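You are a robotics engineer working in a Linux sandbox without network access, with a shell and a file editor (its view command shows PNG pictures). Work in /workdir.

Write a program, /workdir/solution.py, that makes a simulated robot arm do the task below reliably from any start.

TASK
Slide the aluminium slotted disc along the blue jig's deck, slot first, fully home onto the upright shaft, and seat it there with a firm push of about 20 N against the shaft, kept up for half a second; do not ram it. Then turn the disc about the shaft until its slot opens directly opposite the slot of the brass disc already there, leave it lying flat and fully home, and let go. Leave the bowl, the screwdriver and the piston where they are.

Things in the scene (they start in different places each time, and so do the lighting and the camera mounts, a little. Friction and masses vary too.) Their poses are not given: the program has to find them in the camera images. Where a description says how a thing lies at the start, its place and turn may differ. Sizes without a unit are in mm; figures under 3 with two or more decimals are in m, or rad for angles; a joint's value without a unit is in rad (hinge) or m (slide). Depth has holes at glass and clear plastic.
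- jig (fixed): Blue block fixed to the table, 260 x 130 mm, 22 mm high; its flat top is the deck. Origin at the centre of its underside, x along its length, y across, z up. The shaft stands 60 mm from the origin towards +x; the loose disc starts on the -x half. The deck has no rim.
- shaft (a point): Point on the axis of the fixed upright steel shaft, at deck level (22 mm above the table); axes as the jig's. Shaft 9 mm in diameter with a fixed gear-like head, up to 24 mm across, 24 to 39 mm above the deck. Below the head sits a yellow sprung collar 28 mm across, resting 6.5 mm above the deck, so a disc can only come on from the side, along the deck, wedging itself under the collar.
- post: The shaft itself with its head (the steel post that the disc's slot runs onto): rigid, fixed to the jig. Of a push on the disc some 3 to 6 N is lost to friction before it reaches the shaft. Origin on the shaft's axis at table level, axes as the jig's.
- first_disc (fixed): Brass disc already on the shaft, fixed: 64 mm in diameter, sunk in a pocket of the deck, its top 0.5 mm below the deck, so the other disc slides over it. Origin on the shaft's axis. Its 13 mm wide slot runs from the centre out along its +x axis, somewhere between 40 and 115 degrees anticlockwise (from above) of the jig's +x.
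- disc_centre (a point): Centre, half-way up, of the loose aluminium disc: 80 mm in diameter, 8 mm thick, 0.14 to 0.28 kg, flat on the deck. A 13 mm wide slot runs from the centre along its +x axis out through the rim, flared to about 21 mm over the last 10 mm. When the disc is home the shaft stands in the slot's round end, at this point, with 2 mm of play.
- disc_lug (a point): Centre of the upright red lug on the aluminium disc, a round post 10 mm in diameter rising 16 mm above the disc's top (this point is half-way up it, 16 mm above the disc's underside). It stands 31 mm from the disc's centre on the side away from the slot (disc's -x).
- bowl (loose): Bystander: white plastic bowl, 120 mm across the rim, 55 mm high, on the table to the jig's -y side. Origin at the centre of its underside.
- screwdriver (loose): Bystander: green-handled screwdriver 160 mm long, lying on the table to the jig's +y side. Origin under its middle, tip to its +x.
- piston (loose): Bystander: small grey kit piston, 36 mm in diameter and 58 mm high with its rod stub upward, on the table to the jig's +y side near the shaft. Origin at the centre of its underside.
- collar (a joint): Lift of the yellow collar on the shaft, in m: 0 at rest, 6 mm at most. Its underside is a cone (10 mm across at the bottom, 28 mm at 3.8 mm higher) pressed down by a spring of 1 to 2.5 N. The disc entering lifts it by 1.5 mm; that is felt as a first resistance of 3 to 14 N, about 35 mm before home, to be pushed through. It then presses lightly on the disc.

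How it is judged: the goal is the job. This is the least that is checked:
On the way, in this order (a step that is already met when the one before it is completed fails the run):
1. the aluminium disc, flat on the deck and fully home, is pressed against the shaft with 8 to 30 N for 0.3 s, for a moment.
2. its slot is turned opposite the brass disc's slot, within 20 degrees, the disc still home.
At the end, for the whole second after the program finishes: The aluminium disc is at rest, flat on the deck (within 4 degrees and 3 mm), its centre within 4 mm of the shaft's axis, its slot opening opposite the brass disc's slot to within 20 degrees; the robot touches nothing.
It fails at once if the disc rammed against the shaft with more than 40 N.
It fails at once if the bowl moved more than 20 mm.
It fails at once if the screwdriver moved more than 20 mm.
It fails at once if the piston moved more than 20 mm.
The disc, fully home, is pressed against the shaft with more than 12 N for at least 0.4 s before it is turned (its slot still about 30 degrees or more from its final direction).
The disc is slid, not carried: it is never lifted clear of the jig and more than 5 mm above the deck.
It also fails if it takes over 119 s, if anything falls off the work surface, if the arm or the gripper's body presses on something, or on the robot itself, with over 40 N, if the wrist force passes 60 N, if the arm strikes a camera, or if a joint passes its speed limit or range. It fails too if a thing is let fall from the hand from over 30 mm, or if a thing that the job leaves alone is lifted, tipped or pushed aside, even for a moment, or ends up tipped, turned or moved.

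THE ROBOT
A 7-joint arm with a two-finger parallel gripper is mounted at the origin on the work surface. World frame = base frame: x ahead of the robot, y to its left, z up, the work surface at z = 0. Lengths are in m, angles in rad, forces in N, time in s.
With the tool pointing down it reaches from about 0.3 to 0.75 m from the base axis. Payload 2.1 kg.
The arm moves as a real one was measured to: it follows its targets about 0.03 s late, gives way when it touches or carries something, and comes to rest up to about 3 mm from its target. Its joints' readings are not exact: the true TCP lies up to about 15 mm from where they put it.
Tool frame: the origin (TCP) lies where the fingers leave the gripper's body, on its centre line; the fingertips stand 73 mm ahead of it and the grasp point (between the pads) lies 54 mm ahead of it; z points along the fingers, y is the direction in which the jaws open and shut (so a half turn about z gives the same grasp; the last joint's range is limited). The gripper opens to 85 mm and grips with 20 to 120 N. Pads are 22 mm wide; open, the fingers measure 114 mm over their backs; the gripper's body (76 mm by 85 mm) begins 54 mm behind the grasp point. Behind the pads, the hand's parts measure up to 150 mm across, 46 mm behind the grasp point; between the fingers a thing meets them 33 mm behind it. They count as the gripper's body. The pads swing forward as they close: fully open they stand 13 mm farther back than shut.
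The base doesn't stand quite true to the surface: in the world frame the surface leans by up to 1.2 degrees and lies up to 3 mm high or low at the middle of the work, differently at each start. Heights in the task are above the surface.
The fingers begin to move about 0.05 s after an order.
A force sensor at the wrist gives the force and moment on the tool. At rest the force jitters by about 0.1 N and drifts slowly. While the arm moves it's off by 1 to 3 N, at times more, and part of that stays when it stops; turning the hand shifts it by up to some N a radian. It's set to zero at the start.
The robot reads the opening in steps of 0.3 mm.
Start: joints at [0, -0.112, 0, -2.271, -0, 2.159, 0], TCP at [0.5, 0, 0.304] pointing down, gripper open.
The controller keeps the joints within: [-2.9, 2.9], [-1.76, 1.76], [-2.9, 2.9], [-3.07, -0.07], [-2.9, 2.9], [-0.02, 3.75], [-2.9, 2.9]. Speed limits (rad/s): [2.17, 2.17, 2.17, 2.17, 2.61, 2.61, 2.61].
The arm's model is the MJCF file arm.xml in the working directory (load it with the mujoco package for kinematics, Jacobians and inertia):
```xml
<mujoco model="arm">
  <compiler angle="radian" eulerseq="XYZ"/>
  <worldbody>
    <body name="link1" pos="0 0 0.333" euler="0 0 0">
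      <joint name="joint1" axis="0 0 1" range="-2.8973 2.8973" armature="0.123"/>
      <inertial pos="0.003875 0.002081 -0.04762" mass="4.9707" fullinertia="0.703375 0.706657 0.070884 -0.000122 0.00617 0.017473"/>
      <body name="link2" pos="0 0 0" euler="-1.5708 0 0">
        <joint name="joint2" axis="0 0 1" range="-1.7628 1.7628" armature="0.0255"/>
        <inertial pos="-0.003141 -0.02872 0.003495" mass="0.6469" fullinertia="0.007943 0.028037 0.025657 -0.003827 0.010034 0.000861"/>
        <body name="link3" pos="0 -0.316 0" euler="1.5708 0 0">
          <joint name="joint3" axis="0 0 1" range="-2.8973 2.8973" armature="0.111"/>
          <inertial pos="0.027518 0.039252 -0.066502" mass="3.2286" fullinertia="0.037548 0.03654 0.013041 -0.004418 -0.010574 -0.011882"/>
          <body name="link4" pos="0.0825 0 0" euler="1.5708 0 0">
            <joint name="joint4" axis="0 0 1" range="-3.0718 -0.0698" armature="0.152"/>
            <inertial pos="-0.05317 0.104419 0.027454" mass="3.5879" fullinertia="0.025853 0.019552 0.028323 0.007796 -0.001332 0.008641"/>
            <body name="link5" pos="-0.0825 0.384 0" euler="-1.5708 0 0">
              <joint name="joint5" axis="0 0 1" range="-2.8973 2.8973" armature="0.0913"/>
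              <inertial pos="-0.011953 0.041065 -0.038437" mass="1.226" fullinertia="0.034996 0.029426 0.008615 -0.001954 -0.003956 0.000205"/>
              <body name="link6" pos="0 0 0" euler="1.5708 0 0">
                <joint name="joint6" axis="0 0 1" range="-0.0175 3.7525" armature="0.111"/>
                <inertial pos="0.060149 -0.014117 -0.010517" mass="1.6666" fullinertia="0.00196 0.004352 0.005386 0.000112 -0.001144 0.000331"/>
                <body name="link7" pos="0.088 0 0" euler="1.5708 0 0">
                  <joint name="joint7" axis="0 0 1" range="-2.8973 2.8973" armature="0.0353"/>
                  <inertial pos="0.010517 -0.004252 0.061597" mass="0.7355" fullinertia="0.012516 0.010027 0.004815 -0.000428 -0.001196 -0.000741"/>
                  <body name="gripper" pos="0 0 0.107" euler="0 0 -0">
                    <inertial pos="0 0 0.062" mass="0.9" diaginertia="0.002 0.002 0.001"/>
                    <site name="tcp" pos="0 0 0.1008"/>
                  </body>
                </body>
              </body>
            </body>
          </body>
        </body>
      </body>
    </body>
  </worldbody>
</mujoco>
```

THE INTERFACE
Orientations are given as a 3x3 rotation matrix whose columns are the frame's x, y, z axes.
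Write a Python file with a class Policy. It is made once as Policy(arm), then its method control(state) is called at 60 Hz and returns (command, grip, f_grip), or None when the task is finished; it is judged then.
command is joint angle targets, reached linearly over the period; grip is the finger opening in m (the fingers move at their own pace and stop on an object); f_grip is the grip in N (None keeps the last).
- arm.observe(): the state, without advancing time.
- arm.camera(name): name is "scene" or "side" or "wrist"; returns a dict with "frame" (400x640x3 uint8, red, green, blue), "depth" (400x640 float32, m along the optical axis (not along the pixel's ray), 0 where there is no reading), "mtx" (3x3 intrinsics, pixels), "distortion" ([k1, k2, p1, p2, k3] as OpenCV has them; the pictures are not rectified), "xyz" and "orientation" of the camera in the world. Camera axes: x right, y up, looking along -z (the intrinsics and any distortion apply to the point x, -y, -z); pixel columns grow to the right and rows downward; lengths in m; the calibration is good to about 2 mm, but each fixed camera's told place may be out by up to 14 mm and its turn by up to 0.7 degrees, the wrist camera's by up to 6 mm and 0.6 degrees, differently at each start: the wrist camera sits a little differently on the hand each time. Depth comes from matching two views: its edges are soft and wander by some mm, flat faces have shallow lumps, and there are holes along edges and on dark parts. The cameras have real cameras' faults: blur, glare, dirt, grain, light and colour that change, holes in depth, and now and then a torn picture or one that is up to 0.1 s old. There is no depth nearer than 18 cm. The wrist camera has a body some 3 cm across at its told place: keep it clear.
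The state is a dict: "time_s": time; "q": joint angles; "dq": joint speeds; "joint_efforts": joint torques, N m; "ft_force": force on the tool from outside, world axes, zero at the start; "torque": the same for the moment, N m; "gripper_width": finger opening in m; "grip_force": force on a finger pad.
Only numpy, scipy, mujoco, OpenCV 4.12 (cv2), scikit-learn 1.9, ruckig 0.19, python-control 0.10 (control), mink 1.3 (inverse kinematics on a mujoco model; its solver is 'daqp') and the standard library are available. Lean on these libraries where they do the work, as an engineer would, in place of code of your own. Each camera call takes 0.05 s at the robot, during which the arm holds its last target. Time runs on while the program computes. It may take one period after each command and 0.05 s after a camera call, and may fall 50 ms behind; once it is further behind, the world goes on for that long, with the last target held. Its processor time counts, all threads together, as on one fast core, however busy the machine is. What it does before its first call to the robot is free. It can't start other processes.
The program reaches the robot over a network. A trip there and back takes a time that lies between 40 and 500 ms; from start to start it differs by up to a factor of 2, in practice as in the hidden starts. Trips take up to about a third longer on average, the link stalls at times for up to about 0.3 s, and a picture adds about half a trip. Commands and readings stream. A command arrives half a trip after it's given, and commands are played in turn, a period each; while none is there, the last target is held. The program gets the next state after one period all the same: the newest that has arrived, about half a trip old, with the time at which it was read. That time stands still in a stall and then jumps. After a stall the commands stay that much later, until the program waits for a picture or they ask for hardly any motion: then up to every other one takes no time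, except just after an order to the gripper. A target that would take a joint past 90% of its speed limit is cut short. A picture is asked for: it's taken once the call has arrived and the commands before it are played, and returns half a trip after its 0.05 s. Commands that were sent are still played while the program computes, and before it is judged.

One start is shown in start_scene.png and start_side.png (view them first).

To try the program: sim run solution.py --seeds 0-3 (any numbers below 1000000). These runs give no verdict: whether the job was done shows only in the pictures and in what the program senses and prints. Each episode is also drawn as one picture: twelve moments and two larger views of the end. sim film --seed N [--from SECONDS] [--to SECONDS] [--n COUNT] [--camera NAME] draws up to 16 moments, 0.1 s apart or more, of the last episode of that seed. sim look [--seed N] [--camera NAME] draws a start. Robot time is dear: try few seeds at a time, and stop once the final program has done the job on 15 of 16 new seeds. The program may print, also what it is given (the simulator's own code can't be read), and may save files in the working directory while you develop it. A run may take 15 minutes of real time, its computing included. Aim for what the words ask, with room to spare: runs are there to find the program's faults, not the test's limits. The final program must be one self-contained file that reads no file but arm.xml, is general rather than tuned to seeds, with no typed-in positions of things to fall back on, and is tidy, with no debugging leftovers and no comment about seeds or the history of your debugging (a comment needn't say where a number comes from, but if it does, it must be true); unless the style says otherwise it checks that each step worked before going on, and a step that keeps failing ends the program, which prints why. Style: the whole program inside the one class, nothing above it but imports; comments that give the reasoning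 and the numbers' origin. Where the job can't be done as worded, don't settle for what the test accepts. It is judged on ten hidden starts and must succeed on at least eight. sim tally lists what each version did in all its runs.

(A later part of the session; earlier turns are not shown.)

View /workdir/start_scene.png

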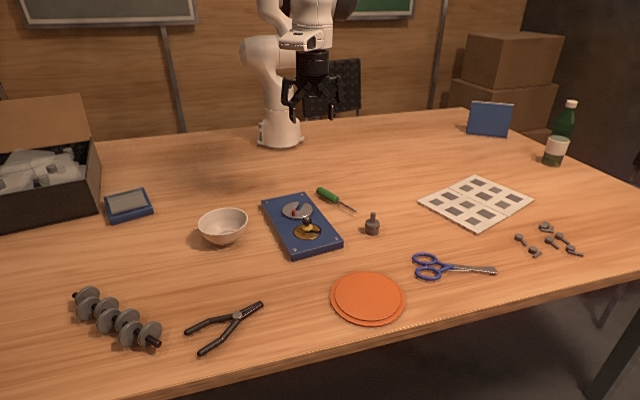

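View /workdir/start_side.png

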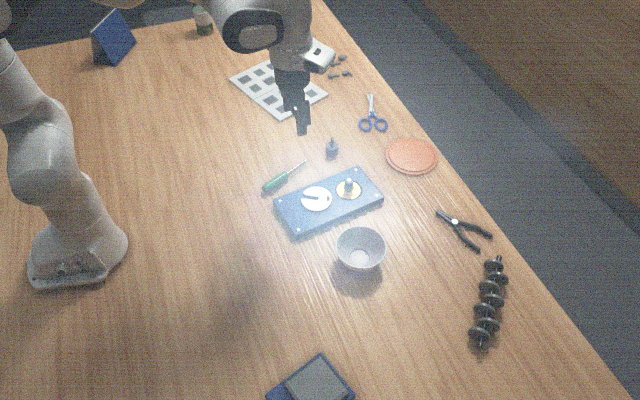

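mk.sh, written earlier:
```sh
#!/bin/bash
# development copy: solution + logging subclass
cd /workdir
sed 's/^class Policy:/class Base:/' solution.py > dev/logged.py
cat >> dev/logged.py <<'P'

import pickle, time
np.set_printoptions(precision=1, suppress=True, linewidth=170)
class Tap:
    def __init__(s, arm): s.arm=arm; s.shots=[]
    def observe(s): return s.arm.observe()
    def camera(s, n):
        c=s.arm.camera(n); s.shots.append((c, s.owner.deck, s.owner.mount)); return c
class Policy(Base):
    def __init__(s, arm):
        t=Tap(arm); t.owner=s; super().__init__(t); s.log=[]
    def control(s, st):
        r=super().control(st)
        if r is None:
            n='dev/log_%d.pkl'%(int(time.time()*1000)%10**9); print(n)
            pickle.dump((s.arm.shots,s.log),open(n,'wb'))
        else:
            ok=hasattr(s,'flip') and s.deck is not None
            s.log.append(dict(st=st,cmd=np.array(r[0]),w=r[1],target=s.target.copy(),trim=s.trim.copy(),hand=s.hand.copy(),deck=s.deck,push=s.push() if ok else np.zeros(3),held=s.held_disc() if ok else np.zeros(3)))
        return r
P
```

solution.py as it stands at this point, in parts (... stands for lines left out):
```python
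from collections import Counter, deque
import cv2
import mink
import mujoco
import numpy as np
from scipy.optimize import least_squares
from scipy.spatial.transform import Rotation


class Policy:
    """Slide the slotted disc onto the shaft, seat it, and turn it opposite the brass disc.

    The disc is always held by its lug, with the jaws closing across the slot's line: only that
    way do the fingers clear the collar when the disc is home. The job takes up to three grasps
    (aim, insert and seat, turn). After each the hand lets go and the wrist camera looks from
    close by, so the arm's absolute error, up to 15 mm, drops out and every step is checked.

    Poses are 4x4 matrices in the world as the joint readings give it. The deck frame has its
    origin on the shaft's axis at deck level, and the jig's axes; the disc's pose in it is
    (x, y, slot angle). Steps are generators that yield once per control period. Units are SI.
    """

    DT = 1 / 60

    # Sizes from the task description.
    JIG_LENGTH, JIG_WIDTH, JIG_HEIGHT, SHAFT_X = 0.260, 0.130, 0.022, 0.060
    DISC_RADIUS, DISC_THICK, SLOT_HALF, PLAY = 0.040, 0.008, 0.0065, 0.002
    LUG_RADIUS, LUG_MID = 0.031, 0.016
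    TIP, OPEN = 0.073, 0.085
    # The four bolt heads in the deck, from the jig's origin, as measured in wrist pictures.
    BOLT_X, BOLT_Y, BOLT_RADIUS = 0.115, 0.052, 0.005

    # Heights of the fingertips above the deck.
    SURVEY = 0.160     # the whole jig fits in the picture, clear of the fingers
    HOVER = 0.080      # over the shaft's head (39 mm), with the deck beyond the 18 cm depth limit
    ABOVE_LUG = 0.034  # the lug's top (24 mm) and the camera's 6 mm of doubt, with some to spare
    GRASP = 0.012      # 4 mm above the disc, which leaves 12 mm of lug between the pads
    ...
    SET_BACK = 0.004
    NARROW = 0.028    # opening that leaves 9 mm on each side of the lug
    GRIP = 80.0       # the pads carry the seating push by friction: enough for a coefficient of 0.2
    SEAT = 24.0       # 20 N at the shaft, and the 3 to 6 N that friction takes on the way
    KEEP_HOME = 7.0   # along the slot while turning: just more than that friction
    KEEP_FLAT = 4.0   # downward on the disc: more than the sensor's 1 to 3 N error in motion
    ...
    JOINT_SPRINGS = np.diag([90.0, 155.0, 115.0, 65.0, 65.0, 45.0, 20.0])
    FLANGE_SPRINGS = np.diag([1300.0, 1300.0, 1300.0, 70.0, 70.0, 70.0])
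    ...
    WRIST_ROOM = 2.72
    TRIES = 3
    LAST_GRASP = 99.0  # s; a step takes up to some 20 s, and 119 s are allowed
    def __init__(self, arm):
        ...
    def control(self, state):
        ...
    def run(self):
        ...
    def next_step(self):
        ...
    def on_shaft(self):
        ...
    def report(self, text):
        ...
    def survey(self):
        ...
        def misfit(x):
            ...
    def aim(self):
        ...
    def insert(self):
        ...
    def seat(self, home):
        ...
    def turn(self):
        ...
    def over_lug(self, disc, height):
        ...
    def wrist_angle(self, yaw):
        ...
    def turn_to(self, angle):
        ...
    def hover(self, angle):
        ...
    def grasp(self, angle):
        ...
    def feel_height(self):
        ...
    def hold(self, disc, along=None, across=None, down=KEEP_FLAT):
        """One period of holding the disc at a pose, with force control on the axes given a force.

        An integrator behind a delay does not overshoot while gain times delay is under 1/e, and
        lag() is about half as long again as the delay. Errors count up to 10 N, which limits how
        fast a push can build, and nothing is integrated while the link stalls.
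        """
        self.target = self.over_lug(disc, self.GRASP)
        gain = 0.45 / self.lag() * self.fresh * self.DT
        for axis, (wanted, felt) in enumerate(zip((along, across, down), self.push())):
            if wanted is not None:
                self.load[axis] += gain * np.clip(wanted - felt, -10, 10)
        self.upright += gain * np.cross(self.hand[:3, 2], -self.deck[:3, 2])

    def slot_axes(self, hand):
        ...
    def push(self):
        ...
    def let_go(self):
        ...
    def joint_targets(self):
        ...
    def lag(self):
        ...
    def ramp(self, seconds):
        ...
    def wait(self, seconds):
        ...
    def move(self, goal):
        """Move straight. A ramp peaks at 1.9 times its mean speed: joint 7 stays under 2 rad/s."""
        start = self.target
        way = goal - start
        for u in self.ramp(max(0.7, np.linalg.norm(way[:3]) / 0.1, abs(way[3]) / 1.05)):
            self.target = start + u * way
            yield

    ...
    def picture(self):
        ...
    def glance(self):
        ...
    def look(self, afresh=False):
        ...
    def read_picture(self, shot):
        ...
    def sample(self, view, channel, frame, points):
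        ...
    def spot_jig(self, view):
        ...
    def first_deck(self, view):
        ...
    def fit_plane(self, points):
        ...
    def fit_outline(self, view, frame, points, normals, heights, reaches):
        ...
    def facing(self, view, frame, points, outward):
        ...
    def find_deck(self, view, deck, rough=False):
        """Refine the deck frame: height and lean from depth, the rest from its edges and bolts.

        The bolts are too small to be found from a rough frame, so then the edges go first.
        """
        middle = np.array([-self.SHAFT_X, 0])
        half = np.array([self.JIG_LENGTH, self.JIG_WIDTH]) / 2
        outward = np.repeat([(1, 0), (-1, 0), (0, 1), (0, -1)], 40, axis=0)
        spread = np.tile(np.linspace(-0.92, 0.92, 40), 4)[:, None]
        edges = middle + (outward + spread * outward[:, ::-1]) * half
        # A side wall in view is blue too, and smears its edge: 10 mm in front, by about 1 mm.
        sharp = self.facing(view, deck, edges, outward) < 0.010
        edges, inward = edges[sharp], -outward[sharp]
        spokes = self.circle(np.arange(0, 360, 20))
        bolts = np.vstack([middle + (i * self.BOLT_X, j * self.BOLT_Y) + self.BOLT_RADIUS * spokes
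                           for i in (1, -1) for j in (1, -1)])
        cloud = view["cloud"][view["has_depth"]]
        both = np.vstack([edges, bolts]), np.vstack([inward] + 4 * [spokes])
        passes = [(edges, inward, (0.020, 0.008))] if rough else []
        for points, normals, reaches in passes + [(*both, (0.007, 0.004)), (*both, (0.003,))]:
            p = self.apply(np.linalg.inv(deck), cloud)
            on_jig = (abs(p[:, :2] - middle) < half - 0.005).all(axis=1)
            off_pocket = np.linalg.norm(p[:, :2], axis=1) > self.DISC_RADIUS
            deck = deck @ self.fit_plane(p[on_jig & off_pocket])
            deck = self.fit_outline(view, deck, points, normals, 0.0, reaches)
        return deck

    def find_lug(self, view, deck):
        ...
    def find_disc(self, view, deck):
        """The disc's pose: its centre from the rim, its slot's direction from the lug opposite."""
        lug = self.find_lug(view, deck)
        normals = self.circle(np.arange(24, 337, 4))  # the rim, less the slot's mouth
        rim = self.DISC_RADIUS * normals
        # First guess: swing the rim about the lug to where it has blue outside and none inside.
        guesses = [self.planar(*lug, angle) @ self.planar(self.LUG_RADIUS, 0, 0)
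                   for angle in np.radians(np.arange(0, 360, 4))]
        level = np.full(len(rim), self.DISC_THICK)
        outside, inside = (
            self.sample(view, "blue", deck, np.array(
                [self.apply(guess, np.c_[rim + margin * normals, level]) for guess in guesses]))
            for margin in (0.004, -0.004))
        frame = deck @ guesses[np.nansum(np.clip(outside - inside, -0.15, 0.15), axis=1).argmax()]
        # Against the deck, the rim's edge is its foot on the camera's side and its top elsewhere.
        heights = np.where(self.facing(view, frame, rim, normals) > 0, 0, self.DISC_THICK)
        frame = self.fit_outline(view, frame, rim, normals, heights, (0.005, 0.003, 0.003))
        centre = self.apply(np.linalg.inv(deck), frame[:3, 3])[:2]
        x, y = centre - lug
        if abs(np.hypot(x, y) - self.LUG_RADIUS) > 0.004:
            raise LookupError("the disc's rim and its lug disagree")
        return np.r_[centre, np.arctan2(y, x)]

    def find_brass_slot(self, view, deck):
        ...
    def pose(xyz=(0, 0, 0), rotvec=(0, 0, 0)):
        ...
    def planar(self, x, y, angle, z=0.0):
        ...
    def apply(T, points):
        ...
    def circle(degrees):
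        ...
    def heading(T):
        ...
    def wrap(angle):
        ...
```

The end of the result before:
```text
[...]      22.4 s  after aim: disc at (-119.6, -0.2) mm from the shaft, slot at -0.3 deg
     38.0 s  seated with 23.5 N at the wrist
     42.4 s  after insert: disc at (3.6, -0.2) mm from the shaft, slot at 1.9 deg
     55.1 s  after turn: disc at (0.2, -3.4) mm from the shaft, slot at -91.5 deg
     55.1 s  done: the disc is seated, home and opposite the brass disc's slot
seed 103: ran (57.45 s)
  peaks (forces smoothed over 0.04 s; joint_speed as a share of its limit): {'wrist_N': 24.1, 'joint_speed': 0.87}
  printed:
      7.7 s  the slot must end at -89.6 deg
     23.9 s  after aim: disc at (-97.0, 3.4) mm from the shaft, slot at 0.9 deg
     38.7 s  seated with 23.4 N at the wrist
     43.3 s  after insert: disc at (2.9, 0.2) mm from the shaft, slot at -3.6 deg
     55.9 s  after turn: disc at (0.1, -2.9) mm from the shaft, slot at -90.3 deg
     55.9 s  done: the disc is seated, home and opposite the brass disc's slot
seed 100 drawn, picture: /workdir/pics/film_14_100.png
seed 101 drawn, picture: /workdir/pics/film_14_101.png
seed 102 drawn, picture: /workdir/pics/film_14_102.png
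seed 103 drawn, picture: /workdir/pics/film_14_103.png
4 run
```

```bash
cd /workdir && cat > dev/bias.py <<'E'
import pickle,glob,numpy as np,cv2,sys
sys.path.insert(0,'.')
from solution import Policy
from scipy.optimize import least_squares
np.set_printoptions(precision=1,suppress=True,linewidth=170)
class Q(Policy):
    foot=0
    def fit_outline(s,v,f,p,n,h,r):
        if np.ndim(h): h=np.where(h==0,s.foot,h)
        return super().fit_outline(v,f,p,n,h,r)
P=Q(None)
for f in sorted(glob.glob('dev/log_*'))[1:]:
  last=None
  for c,deck,mount in pickle.load(open(f,'rb'))[0][5:]:
    if deck is None or not mount[:3,3].any() or (last is not None and np.linalg.norm(last-c['xyz'])<.002): continue
    last=np.array(c['xyz']);P.mount=mount;v=P.read_picture(c)
    try: deck=P.find_deck(v,deck);o=[]
    except LookupError: continue
    for P.foot in (0,.004,.008):
        d=P.find_disc(v,deck);u=np.array([np.cos(d[2]),np.sin(d[2])]);o.append(d[:2]@u*1e3)
    if np.hypot(*d[:2])>.02: continue
    eye=P.apply(np.linalg.inv(deck),v['camera'][:3,3])[:2]
    lug=P.find_lug(v,deck)
    # the shaft head's top from depth, as an independent shaft position
    p=P.apply(np.linalg.inv(deck),v['cloud'][v['has_depth']]);h=p[(p[:,2]>.035)&(np.hypot(*p[:,:2].T)<.03)]
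    print(f[-9:],'behind' if eye@u<0 else 'ahead ','past',np.array(o),'lug->shaft %.1f'%(np.hypot(*lug)*1e3),'head',h[:,:2].mean(0)@u*1e3//.1/10 if len(h) else None)
E
python dev/bias.py
```

```text
79155.pkl behind past [ 1.6  0.5 -0.9] lug->shaft 28.7 head -3.0
45063.pkl behind past [3.5 2.8 1.9] lug->shaft 26.6 head -0.5
45063.pkl behind past [2.6 1.9 0.8] lug->shaft 28.3 head -1.4
29750.pkl ahead  past [2.1 2.1 2.1] lug->shaft 29.9 head 0.8
29750.pkl ahead  past [1.8 1.8 1.8] lug->shaft 30.1 head 0.5
80181.pkl behind past [3.  2.4 1.5] lug->shaft 26.5 head -1.9
80181.pkl behind past [3.3 2.5 1.4] lug->shaft 26.8 head -1.5
86607.pkl behind past [2.8 2.1 0.8] lug->shaft 27.0 head -1.4
86607.pkl ahead  past [1.6 1.6 1.6] lug->shaft 30.4 head 0.6
86607.pkl ahead  past [0.9 0.9 0.9] lug->shaft 31.1 head 0.0
88029.pkl ahead  past [1.2 1.2 1.2] lug->shaft 30.4 head 0.2
88029.pkl ahead  past [1.5 1.5 1.5] lug->shaft 30.2 head 0.3
09163.pkl behind past [2.8 2.  0.7] lug->shaft 26.8 head -2.3
09163.pkl behind past [3.2 2.3 1.1] lug->shaft 26.8 head -1.4
```

```bash
cd /workdir && python - <<'E'
s=open('solution.py').read()
def rep(a,b):
    global s
    assert s.count(a)==1,(s.count(a),a)
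    s=s.replace(a,b)
rep('''        # Against the deck, the rim's edge is its foot on the camera's side and its top elsewhere.
        heights = np.where(self.facing(view, frame, rim, normals) > 0, 0, self.DISC_THICK)
''','''        # Where the rim's wall faces the camera it is bluish, and the edge shows half-way up it.
        heights = np.where(self.facing(view, frame, rim, normals) > 0, 0.5, 1) * self.DISC_THICK
''')
rep('''        """Move straight. A ramp peaks at 1.9 times its mean speed: joint 7 stays under 2 rad/s."""
''','''        """Move straight. Joint 7 peaks at 1.5 rad/s, leaving room for a surge after a stall."""
''')
rep("abs(way[3]) / 1.05","abs(way[3]) / 0.8")
rep("The job takes up to three grasps\n    (aim, insert and seat, turn).","As a rule the job takes three grasps\n    (aim, insert and seat, turn).")
rep("when the disc is home. As a rule the job takes three grasps\n    (aim, insert and seat, turn). After each the hand lets go and the wrist camera looks from\n    close by, so the arm's absolute error, up to 15 mm, drops out and every step is checked.",
    "when the disc is home. Each step (aim, insert and seat,\n    turn) has its own grasp. After each the hand lets go and the wrist camera looks from close\n    by, so the arm's absolute error, up to 15 mm, drops out and every step is checked.")
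rep('''        for points, normals, reaches in passes + [(*both, (0.007, 0.004)), (*both, (0.003,))]:
''','''        passes += [(*both, (0.007, 0.004)), (*both, (0.003,))]
        for points, normals, reaches in passes:
''')
open('solution.py','w').write(s)
E
awk 'length>100{print FNR": "$0}' solution.py; sed -n 364,640p solution.py
```

```text
518:         deck = self.find_deck(view, self.spot_jig(view) @ self.planar(self.SHAFT_X, 0, 0), rough=True)
    def let_go(self):
        """Take the load off, so that the arm does not spring, then open and rise straight up."""
        if self.width == 0:
            gain = 0.45 / self.lag() * self.DT
            for _ in self.wait(2.5 * self.lag()):
                self.load -= gain * self.fresh * np.clip(self.push() - (0, 0, 1), -10, 10)
                yield
        self.width = self.NARROW
        yield from self.wait(0.4)
        start, load, upright = self.target, self.load, self.upright
        rise = (self.HOVER + (self.height_error or 0)
                - self.apply(np.linalg.inv(self.deck), start[:3])[2])
        for u in self.ramp(1.1):
            self.target = start + np.r_[u * rise * self.deck[:3, 2], 0, 0, 0]
            self.load, self.upright = (1 - u) * load, (1 - u) * upright
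            if u > 0.7:  # by now the fingertips are above the shaft's head
                self.width = self.OPEN
            yield

    # ------------------------------------------------------------------ motion

    def joint_targets(self):
        """Joints for the target pose, plus the give the arm will show in exerting the load."""
        x, y, z, yaw, *lean = self.target
        goal = (self.pose((x, y, z), self.upright + (*lean, 0)) @ self.planar(0, 0, yaw)
                @ self.pose(rotvec=(np.pi, 0, 0)))
        self.hand_task.set_target(mink.SE3.from_matrix(goal @ self.pose((0, 0, -self.TIP))))
        for _ in range(2):
            speed = mink.solve_ik(self.solver, [self.hand_task, self.elbow_task], self.DT, "daqp",
                                  damping=1e-6, limits=self.limits)
            self.solver.integrate_inplace(speed, self.DT)
        data, body = self.solver.data, self.model.body("gripper").id
        flange, tips = np.zeros((6, 7)), np.zeros((3, 7))
        mujoco.mj_jacBody(self.model, data, flange[:3], flange[3:], body)
        mujoco.mj_jac(self.model, data, tips, None, goal[:3, 3].copy(), body)
        stiffness = self.JOINT_SPRINGS + flange.T @ self.FLANGE_SPRINGS @ flange
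        return self.solver.q + np.linalg.solve(stiffness, tips.T @ self.slot_axes(goal) @ self.load)

    def lag(self):
        """A bound on the time from a command to its reading: a picture takes a trip and a half."""
        return max(np.median(self.picture_times), 0.35)

    def ramp(self, seconds):
        """Minimum-jerk progress from 0 to 1, one value a period."""
        u = np.linspace(0, 1, int(seconds / self.DT) + 2)[1:]
        return u ** 3 * (10 - 15 * u + 6 * u * u)

    def wait(self, seconds):
        for _ in range(int(seconds / self.DT)):
            yield

    def move(self, goal):
        """Move straight. Joint 7 peaks at 1.5 rad/s, leaving room for a surge after a stall."""
        start = self.target
        way = goal - start
        for u in self.ramp(max(0.7, np.linalg.norm(way[:3]) / 0.1, abs(way[3]) / 0.8)):
            self.target = start + u * way
            yield

    # ------------------------------------------------------------------ vision

    def picture(self):
        asked = self.state["time_s"]
        shot = self.arm.camera("wrist")
        yield
        self.picture_times.append(self.state["time_s"] - asked)
        return self.read_picture(shot)

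    def glance(self):
        """Roughly where the jig is, from the start pose, where the fingers may hide part of it."""
        for _ in range(self.TRIES):
            try:
                return self.spot_jig((yield from self.picture()))
            except LookupError:
                yield from self.move(self.target + (0, 0, 0.04, 0, 0, 0))  # for a wider view
                yield from self.wait(0.3)
        raise LookupError("the jig is not in view")

    def look(self, afresh=False):
        """Measure deck and disc, until two pictures agree: one alone may be torn or stale."""
        yield from self.wait(0.3)
        results, trouble = [], "no two pictures agree"
        for attempt in range(9):
            if attempt in (3, 6):  # glare, dirt and holes move with the viewpoint
                yield from self.move(self.target + (0, 0, 0.025, 0, 0, 0))
                yield from self.wait(0.3)
            view = yield from self.picture()
            try:
                deck = self.first_deck(view) if afresh else self.find_deck(view, self.deck)
                disc = self.find_disc(view, deck)
            except LookupError as error:
                trouble = error
                continue
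            # The shaft, the disc's centre and its lug.
            marks = np.vstack([deck[:3, 3], self.apply(deck @ self.planar(*disc),
                                                       [(0, 0, 0), (-self.LUG_RADIUS, 0, 0)])])
            if any(abs(marks - other).max() < 0.0012 for other in results):
                self.deck, self.disc = deck, disc
                return view
            results.append(marks)
        raise LookupError(f"cannot measure the jig and the disc ({trouble})")

    def read_picture(self, shot):
        """Camera pose, a thinned point cloud and colour maps of one wrist picture."""
        told = np.eye(4)
        told[:3, :3] = np.asarray(shot["orientation"]) @ np.diag([1, -1, -1])  # OpenCV's axes
        told[:3, 3] = shot["xyz"]
        camera = told @ self.mount
        K, lens = np.asarray(shot["mtx"], float), np.asarray(shot["distortion"], float)
        depth = shot["depth"][::3, ::3]
        if self.rays is None:
            v, u = 3.0 * np.indices(depth.shape)
            xy = cv2.undistortPoints(np.dstack([u, v]).reshape(-1, 1, 2), K, lens)
            self.rays = np.dstack([xy.reshape(*depth.shape, 2), np.ones(depth.shape)])
        # Colours are taken as shares of the brightness, so shade and exposure matter little.
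        r, g, b = cv2.split(cv2.GaussianBlur(shot["frame"].astype(np.float32), (0, 0), 0.8))
        total = r + g + b + 30
        blue = (b - r) / total
        # Where the open fingers and the palm show in the pictures, with room for the mount's error.
        blue[245:, :210] = blue[245:, 400:] = blue[355:] = np.nan
        return dict(camera=camera, K=K, lens=lens, has_depth=depth > 0,
                    cloud=self.apply(camera, self.rays * depth[..., None]),
                    blue=blue, bluish=(b > r)[::3, ::3],
                    red=(r - g - np.abs(g - b)) / total)  # brass and wood come out near zero

    def sample(self, view, channel, frame, points):
        """A colour map's values at points (rows x columns x 3) of a frame; NaN where unseen."""
        p = self.apply(np.linalg.inv(view["camera"]) @ frame, points)
        x, y = p[..., 0] / p[..., 2], p[..., 1] / p[..., 2]
        (k1, k2, p1, p2, k3), K, r2 = view["lens"], view["K"], x * x + y * y
        # Beyond the picture's corners the lens polynomial would fold points back into view.
        radial = np.where(r2 < 1.2, 1 + r2 * (k1 + r2 * (k2 + r2 * k3)), 1)
        u = K[0, 0] * (x * radial + 2 * p1 * x * y + p2 * (r2 + 2 * x * x)) + K[0, 2]
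        v = K[1, 1] * (y * radial + 2 * p2 * x * y + p1 * (r2 + 2 * y * y)) + K[1, 2]
        return cv2.remap(view[channel], u.astype(np.float32), v.astype(np.float32),
                         cv2.INTER_LINEAR, borderMode=cv2.BORDER_CONSTANT, borderValue=np.nan)

    def spot_jig(self, view):
        """The deck's middle and its long axis, from the largest blue patch at the deck's height."""
        cloud = view["cloud"]
        table = self.fit_plane(cloud[view["has_depth"]])
        height = self.apply(np.linalg.inv(table), cloud)[..., 2]
        mask = view["bluish"] & view["has_depth"] & (abs(height - self.JIG_HEIGHT) < 0.006)
        joined = cv2.morphologyEx(mask.astype(np.uint8), cv2.MORPH_CLOSE, np.ones((3, 3)))
        count, labels, stats, _ = cv2.connectedComponentsWithStats(joined)
        areas = stats[1:, cv2.CC_STAT_AREA]
        if count < 2 or areas.max() < 500:
            raise LookupError("no blue jig in view")
        points = cloud[mask & (labels == 1 + areas.argmax())]
        centre, (a, b), angle = cv2.minAreaRect(points[:, :2].astype(np.float32))
        return self.planar(*centre, np.radians(angle + 90 * (b > a)), np.median(points[:, 2]))

    def first_deck(self, view):
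        """The deck frame with no earlier one to go by: the loose disc marks the jig's -x half."""
        deck = self.find_deck(view, self.spot_jig(view) @ self.planar(self.SHAFT_X, 0, 0), rough=True)
        if self.find_disc(view, deck)[0] > -self.SHAFT_X:
            deck = self.find_deck(view, deck @ self.planar(-2 * self.SHAFT_X, 0, np.pi))
        return deck

    def fit_plane(self, points):
        """The frame that lies on the nearly level plane most of these points are in."""
        if len(points) < 400:
            raise LookupError("too little depth in the picture")
        A, z = np.c_[points[:, :2], np.ones(len(points))], points[:, 2]
        miss = abs(z - np.median(z))
        for _ in range(5):
            keep = miss <= 3 * np.median(miss)
            plane = np.linalg.lstsq(A[keep], z[keep], rcond=None)[0]
            miss = abs(A @ plane - z)
        return self.pose((0, 0, plane[2]), (plane[1], -plane[0], 0))

    def fit_outline(self, view, frame, points, normals, heights, reaches):
        """Shift and turn a frame in its plane until an outline lies on the edge of the blue.

        The normals point to the blue side. The edge is sought within each reach in turn, as the
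        steepest rise over 3 mm, about the blur's width. What no edge in view pins down is left.
        """
        for reach in reaches:
            along = np.arange(-reach - 0.0015, reach + 0.0016, 0.00025)
            lines = np.empty((len(points), len(along), 3))
            lines[..., :2] = points[:, None] + along[:, None] * normals[:, None]
            lines[..., 2] = np.reshape(heights, (-1, 1))
            blue = self.sample(view, "blue", frame, lines)
            seen = np.isfinite(blue[:, abs(along) < 0.004]).all(axis=1)
            if seen.sum() < 12:
                raise LookupError("an outline is mostly out of view")
            rise = np.nan_to_num(blue[seen, 12:] - blue[seen, :-12])
            offset = along[6:-6][rise.argmax(axis=1)]
            clear = rise.max(axis=1) > 0.02
            p, n = points[seen], normals[seen]
            A = np.c_[n, p[:, 0] * n[:, 1] - p[:, 1] * n[:, 0]]
            weight = clear.astype(float)
            for scale in np.geomspace(reach, 0.001, 6):  # ever less patience with stray edges
                step = np.linalg.lstsq(A * weight[:, None], offset * weight, rcond=1e-4)[0]
                miss = A @ step - offset
                weight = clear / (1 + (miss / scale) ** 2)
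            frame = frame @ self.planar(*step)
        if np.mean(clear & (abs(miss) < 0.002)) < 0.65:
            raise LookupError("an outline does not match the picture")
        return frame

    def facing(self, view, frame, points, outward):
        """How far the camera stands out in front of the wall under each point of an outline."""
        eye = self.apply(np.linalg.inv(frame), view["camera"][:3, 3])
        return np.sum((eye[:2] - points) * outward, axis=1)

    def find_deck(self, view, deck, rough=False):
        """Refine the deck frame: height and lean from depth, the rest from its edges and bolts.

        The bolts are too small to be found from a rough frame, so then the edges go first.
        """
        middle = np.array([-self.SHAFT_X, 0])
        half = np.array([self.JIG_LENGTH, self.JIG_WIDTH]) / 2
        outward = np.repeat([(1, 0), (-1, 0), (0, 1), (0, -1)], 40, axis=0)
        spread = np.tile(np.linspace(-0.92, 0.92, 40), 4)[:, None]
        edges = middle + (outward + spread * outward[:, ::-1]) * half
        # A side wall in view is blue too, and smears its edge: 10 mm in front, by about 1 mm.
        sharp = self.facing(view, deck, edges, outward) < 0.010
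        edges, inward = edges[sharp], -outward[sharp]
        spokes = self.circle(np.arange(0, 360, 20))
        bolts = np.vstack([middle + (i * self.BOLT_X, j * self.BOLT_Y) + self.BOLT_RADIUS * spokes
                           for i in (1, -1) for j in (1, -1)])
        cloud = view["cloud"][view["has_depth"]]
        both = np.vstack([edges, bolts]), np.vstack([inward] + 4 * [spokes])
        passes = [(edges, inward, (0.020, 0.008))] if rough else []
        passes += [(*both, (0.007, 0.004)), (*both, (0.003,))]
        for points, normals, reaches in passes:
            p = self.apply(np.linalg.inv(deck), cloud)
            on_jig = (abs(p[:, :2] - middle) < half - 0.005).all(axis=1)
            off_pocket = np.linalg.norm(p[:, :2], axis=1) > self.DISC_RADIUS
            deck = deck @ self.fit_plane(p[on_jig & off_pocket])
            deck = self.fit_outline(view, deck, points, normals, 0.0, reaches)
        return deck

    def find_lug(self, view, deck):
        """Centre of the reddest spot over the deck, taken at the lug's middle height."""
        x, y = np.meshgrid(np.arange(-self.JIG_LENGTH / 2, self.JIG_LENGTH / 2, 0.001),
                           np.arange(-self.JIG_WIDTH / 2, self.JIG_WIDTH / 2, 0.001))
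        grid = np.dstack([x - self.SHAFT_X, y, np.full(x.shape, self.LUG_MID)])
        red = cv2.GaussianBlur(np.nan_to_num(self.sample(view, "red", deck, grid)), (0, 0), 2)
        if red.max() < 0.04:
            raise LookupError("no red lug on the deck")
        red, grid = red.ravel(), grid.reshape(-1, 3)[:, :2]
        near = np.linalg.norm(grid - grid[red.argmax()], axis=1) < 0.012
        return np.average(grid[near], axis=0, weights=np.maximum(red[near] - 0.3 * red.max(), 0))

    def find_disc(self, view, deck):
        """The disc's pose: its centre from the rim, its slot's direction from the lug opposite."""
        lug = self.find_lug(view, deck)
        normals = self.circle(np.arange(24, 337, 4))  # the rim, less the slot's mouth
        rim = self.DISC_RADIUS * normals
        # First guess: swing the rim about the lug to where it has blue outside and none inside.
        guesses = [self.planar(*lug, angle) @ self.planar(self.LUG_RADIUS, 0, 0)
                   for angle in np.radians(np.arange(0, 360, 4))]
        level = np.full(len(rim), self.DISC_THICK)
        outside, inside = (
            self.sample(view, "blue", deck, np.array(
                [self.apply(guess, np.c_[rim + margin * normals, level]) for guess in guesses]))
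            for margin in (0.004, -0.004))
        frame = deck @ guesses[np.nansum(np.clip(outside - inside, -0.15, 0.15), axis=1).argmax()]
        # Where the rim's wall faces the camera it is bluish, and the edge shows half-way up it.
        heights = np.where(self.facing(view, frame, rim, normals) > 0, 0.5, 1) * self.DISC_THICK
        frame = self.fit_outline(view, frame, rim, normals, heights, (0.005, 0.003, 0.003))
        centre = self.apply(np.linalg.inv(deck), frame[:3, 3])[:2]
        x, y = centre - lug
        if abs(np.hypot(x, y) - self.LUG_RADIUS) > 0.004:
            raise LookupError("the disc's rim and its lug disagree")
        return np.r_[centre, np.arctan2(y, x)]

    def find_brass_slot(self, view, deck):
        """Direction of the brass disc's slot: where the blue pocket shows through the brass."""
        angles = np.radians(np.arange(20, 136))  # the stated 40 to 115 degrees, and 20 to spare
        # A strip of the slot's width, between the collar (14 mm) and the brass rim (32 mm).
        r, t = np.meshgrid(np.linspace(0.019, 0.028, 5), np.linspace(-1, 1, 13) * self.SLOT_HALF)
        strip = np.c_[r.ravel(), t.ravel(), np.zeros(r.size)]
        strips = np.array([self.apply(self.planar(0, 0, angle), strip) for angle in angles])
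        blue = self.sample(view, "blue", deck, strips).mean(axis=1)
```

```bash
cd /workdir && python - <<'E'
s=open('solution.py').read()
def rep(a,b):
    global s
    assert s.count(a)==1,(s.count(a),a)
    s=s.replace(a,b)
rep('''        deck = self.find_deck(view, self.spot_jig(view) @ self.planar(self.SHAFT_X, 0, 0), rough=True)
''','''        deck = self.spot_jig(view) @ self.planar(self.SHAFT_X, 0, 0)
        deck = self.find_deck(view, deck, rough=True)
''')
rep("    LUG_RADIUS, LUG_MID = 0.031, 0.016\n","    LUG_RADIUS, LUG_MID, LUG_TOP = 0.031, 0.016, 0.024\n")
rep('''        """Centre of the reddest spot over the deck, taken at the lug's middle height."""
''','''        """Centre of the reddest spot over the deck: the lug's top and its side, in one blur."""
        height = (self.LUG_TOP + self.LUG_MID) / 2
''')
rep("np.full(x.shape, self.LUG_MID)","np.full(x.shape, height)")
rep('''        """One period of holding the disc at a pose, with force control on the axes given a force.

        An integrator behind a delay does not overshoot while gain times delay is under 1/e, and
        lag() is about half as long again as the delay. Errors count up to 10 N, which limits how
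        fast a push can build, and nothing is integrated while the link stalls.
        """
        self.target = self.over_lug(disc, self.GRASP)
        gain = 0.45 / self.lag() * self.fresh * self.DT
        for axis, (wanted, felt) in enumerate(zip((along, across, down), self.push())):
''','''        """One period of holding the disc at a pose, exerting the forces that are given."""
        self.target = self.over_lug(disc, self.GRASP)
        self.regulate(along, across, down)

    def regulate(self, *forces):
        """Integrate the errors in force (None: leave that axis alone) and in the hand's tilt.

        An integrator behind a delay does not overshoot while gain times delay is under 1/e, and
        lag() is about half as long again as the delay. Errors count up to 10 N, which limits how
        fast a push can build, and nothing is integrated while the link stalls.
        """
        gain = 0.45 / self.lag() * self.fresh * self.DT
        for axis, (wanted, felt) in enumerate(zip(forces, self.push())):
''')
rep('''            gain = 0.45 / self.lag() * self.DT
''','')
rep("self.load -= gain * self.fresh * np.clip(self.push() - (0, 0, 1), -10, 10)","self.regulate(0.0, 0.0, 1.0)")
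open('solution.py','w').write(s)
E
python dev/bias.py; for f in $(ls dev/log_* | tail -n +2); do python dev/ov.py $f | grep -v '^\['; done; sim run solution.py --seeds 200-203
```

```text
79155.pkl behind past [0.6 0.6 0.6] lug->shaft 30.4 head -3.0
45063.pkl behind past [2.8 2.8 2.8] lug->shaft 28.3 head -0.5
45063.pkl behind past [1.9 1.9 1.9] lug->shaft 29.9 head -1.4
29750.pkl ahead  past [2. 2. 2.] lug->shaft 28.6 head 0.8
29750.pkl ahead  past [1.8 1.8 1.8] lug->shaft 28.7 head 0.5
80181.pkl behind past [2.4 2.4 2.4] lug->shaft 28.1 head -1.9
80181.pkl behind past [2.6 2.6 2.6] lug->shaft 28.3 head -1.5
86607.pkl behind past [2. 2. 2.] lug->shaft 28.6 head -1.4
86607.pkl ahead  past [1.6 1.6 1.6] lug->shaft 28.9 head 0.6
86607.pkl ahead  past [0.9 0.9 0.9] lug->shaft 29.6 head 0.0
88029.pkl ahead  past [1.2 1.2 1.2] lug->shaft 29.1 head 0.2
88029.pkl ahead  past [1.5 1.5 1.5] lug->shaft 28.9 head 0.3
09163.pkl behind past [2. 2. 2.] lug->shaft 28.3 head -2.3
09163.pkl behind past [2.3 2.3 2.3] lug->shaft 28.4 head -1.4
seed 200: ran (62.92 s)
  peaks (forces smoothed over 0.04 s; joint_speed as a share of its limit): {'wrist_N': 24.46, 'joint_speed': 0.57}
  printed:
      8.2 s  the slot must end at -111.9 deg
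     27.8 s  after aim: disc at (-118.0, 1.2) mm from the shaft, slot at 2.0 deg
     43.3 s  seated with 23.5 N at the wrist
     47.8 s  after insert: disc at (1.1, -0.2) mm from the shaft, slot at 0.7 deg
     61.4 s  after turn: disc at (-0.7, -1.0) mm from the shaft, slot at -108.7 deg
     61.4 s  done: the disc is seated, home and opposite the brass disc's slot
seed 201: ran (14.7 s)
  peaks (forces smoothed over 0.04 s; joint_speed as a share of its limit): {'wrist_N': 0.78, 'joint_speed': 0.63}
  printed:
     13.2 s  giving up: cannot measure the jig and the disc (an outline does not match the picture)
seed 202: ran (81.09 s)
  peaks (forces smoothed over 0.04 s; joint_speed as a share of its limit): {'wrist_N': 24.03, 'joint_speed': 0.57}
  printed:
     11.7 s  the slot must end at -76.8 deg
     31.5 s  after aim: disc at (-102.8, -1.6) mm from the shaft, slot at 19.2 deg
     46.2 s  after aim: disc at (-100.8, -1.3) mm from the shaft, slot at -0.8 deg
     61.8 s  seated with 23.4 N at the wrist
     66.8 s  after insert: disc at (2.4, 0.2) mm from the shaft, slot at 0.2 deg
     79.5 s  after turn: disc at (0.3, -2.0) mm from the shaft, slot at -75.2 deg
     79.5 s  done: the disc is seated, home and opposite the brass disc's slot
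seed 203: ran (61.97 s)
  peaks (forces smoothed over 0.04 s; joint_speed as a share of its limit): {'wrist_N': 24.36, 'joint_speed': 0.57}
  printed:
      8.2 s  the slot must end at -107.8 deg
     26.1 s  after aim: disc at (-131.6, -2.2) mm from the shaft, slot at -2.9 deg
     42.5 s  seated with 23.7 N at the wrist
     47.0 s  after insert: disc at (2.1, -0.4) mm from the shaft, slot at 1.4 deg
     60.5 s  after turn: disc at (-2.1, -1.8) mm from the shaft, slot at -107.3 deg
     60.5 s  done: the disc is seated, home and opposite the brass disc's slot
seed 200 drawn, picture: /workdir/pics/film_18_200.png
seed 201 drawn, picture: /workdir/pics/film_18_201.png
seed 202 drawn, picture: /workdir/pics/film_18_202.png
seed 203 drawn, picture: /workdir/pics/film_18_203.png
4 run
```

```bash
cd /workdir && dev/mk.sh && sim run dev/logged.py --seeds 201; python dev/ov.py
```

View /workdir/dev/t.png

```text
seed 201: ran (14.7 s)
  peaks (forces smoothed over 0.04 s; joint_speed as a share of its limit): {'wrist_N': 0.78, 'joint_speed': 0.63}
  printed:
      disc: an outline does not match the picture
      disc: an outline does not match the picture
      disc: an outline does not match the picture
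      disc: an outline does not match the picture
      disc: an outline does not match the picture
      disc: an outline does not match the picture
      disc: an outline does not match the picture
      disc: an outline does not match the picture
      disc: an outline does not match the picture
     13.2 s  giving up: cannot measure the jig and the disc (an outline does not match the picture)
    dev/log_217918307.pkl 12 pics; lag 0.38 dz None mount [0. 0. 0.]
seed 201 drawn, picture: /workdir/pics/film_19_201.png
1 run
[576.9  31.5  10.3] [ 1.3 -1. ] 5.5 [-123.4   -2.7  -33.7] 0
an outline does not match the picture
an outline does not match the picture
an outline does not match the picture
```

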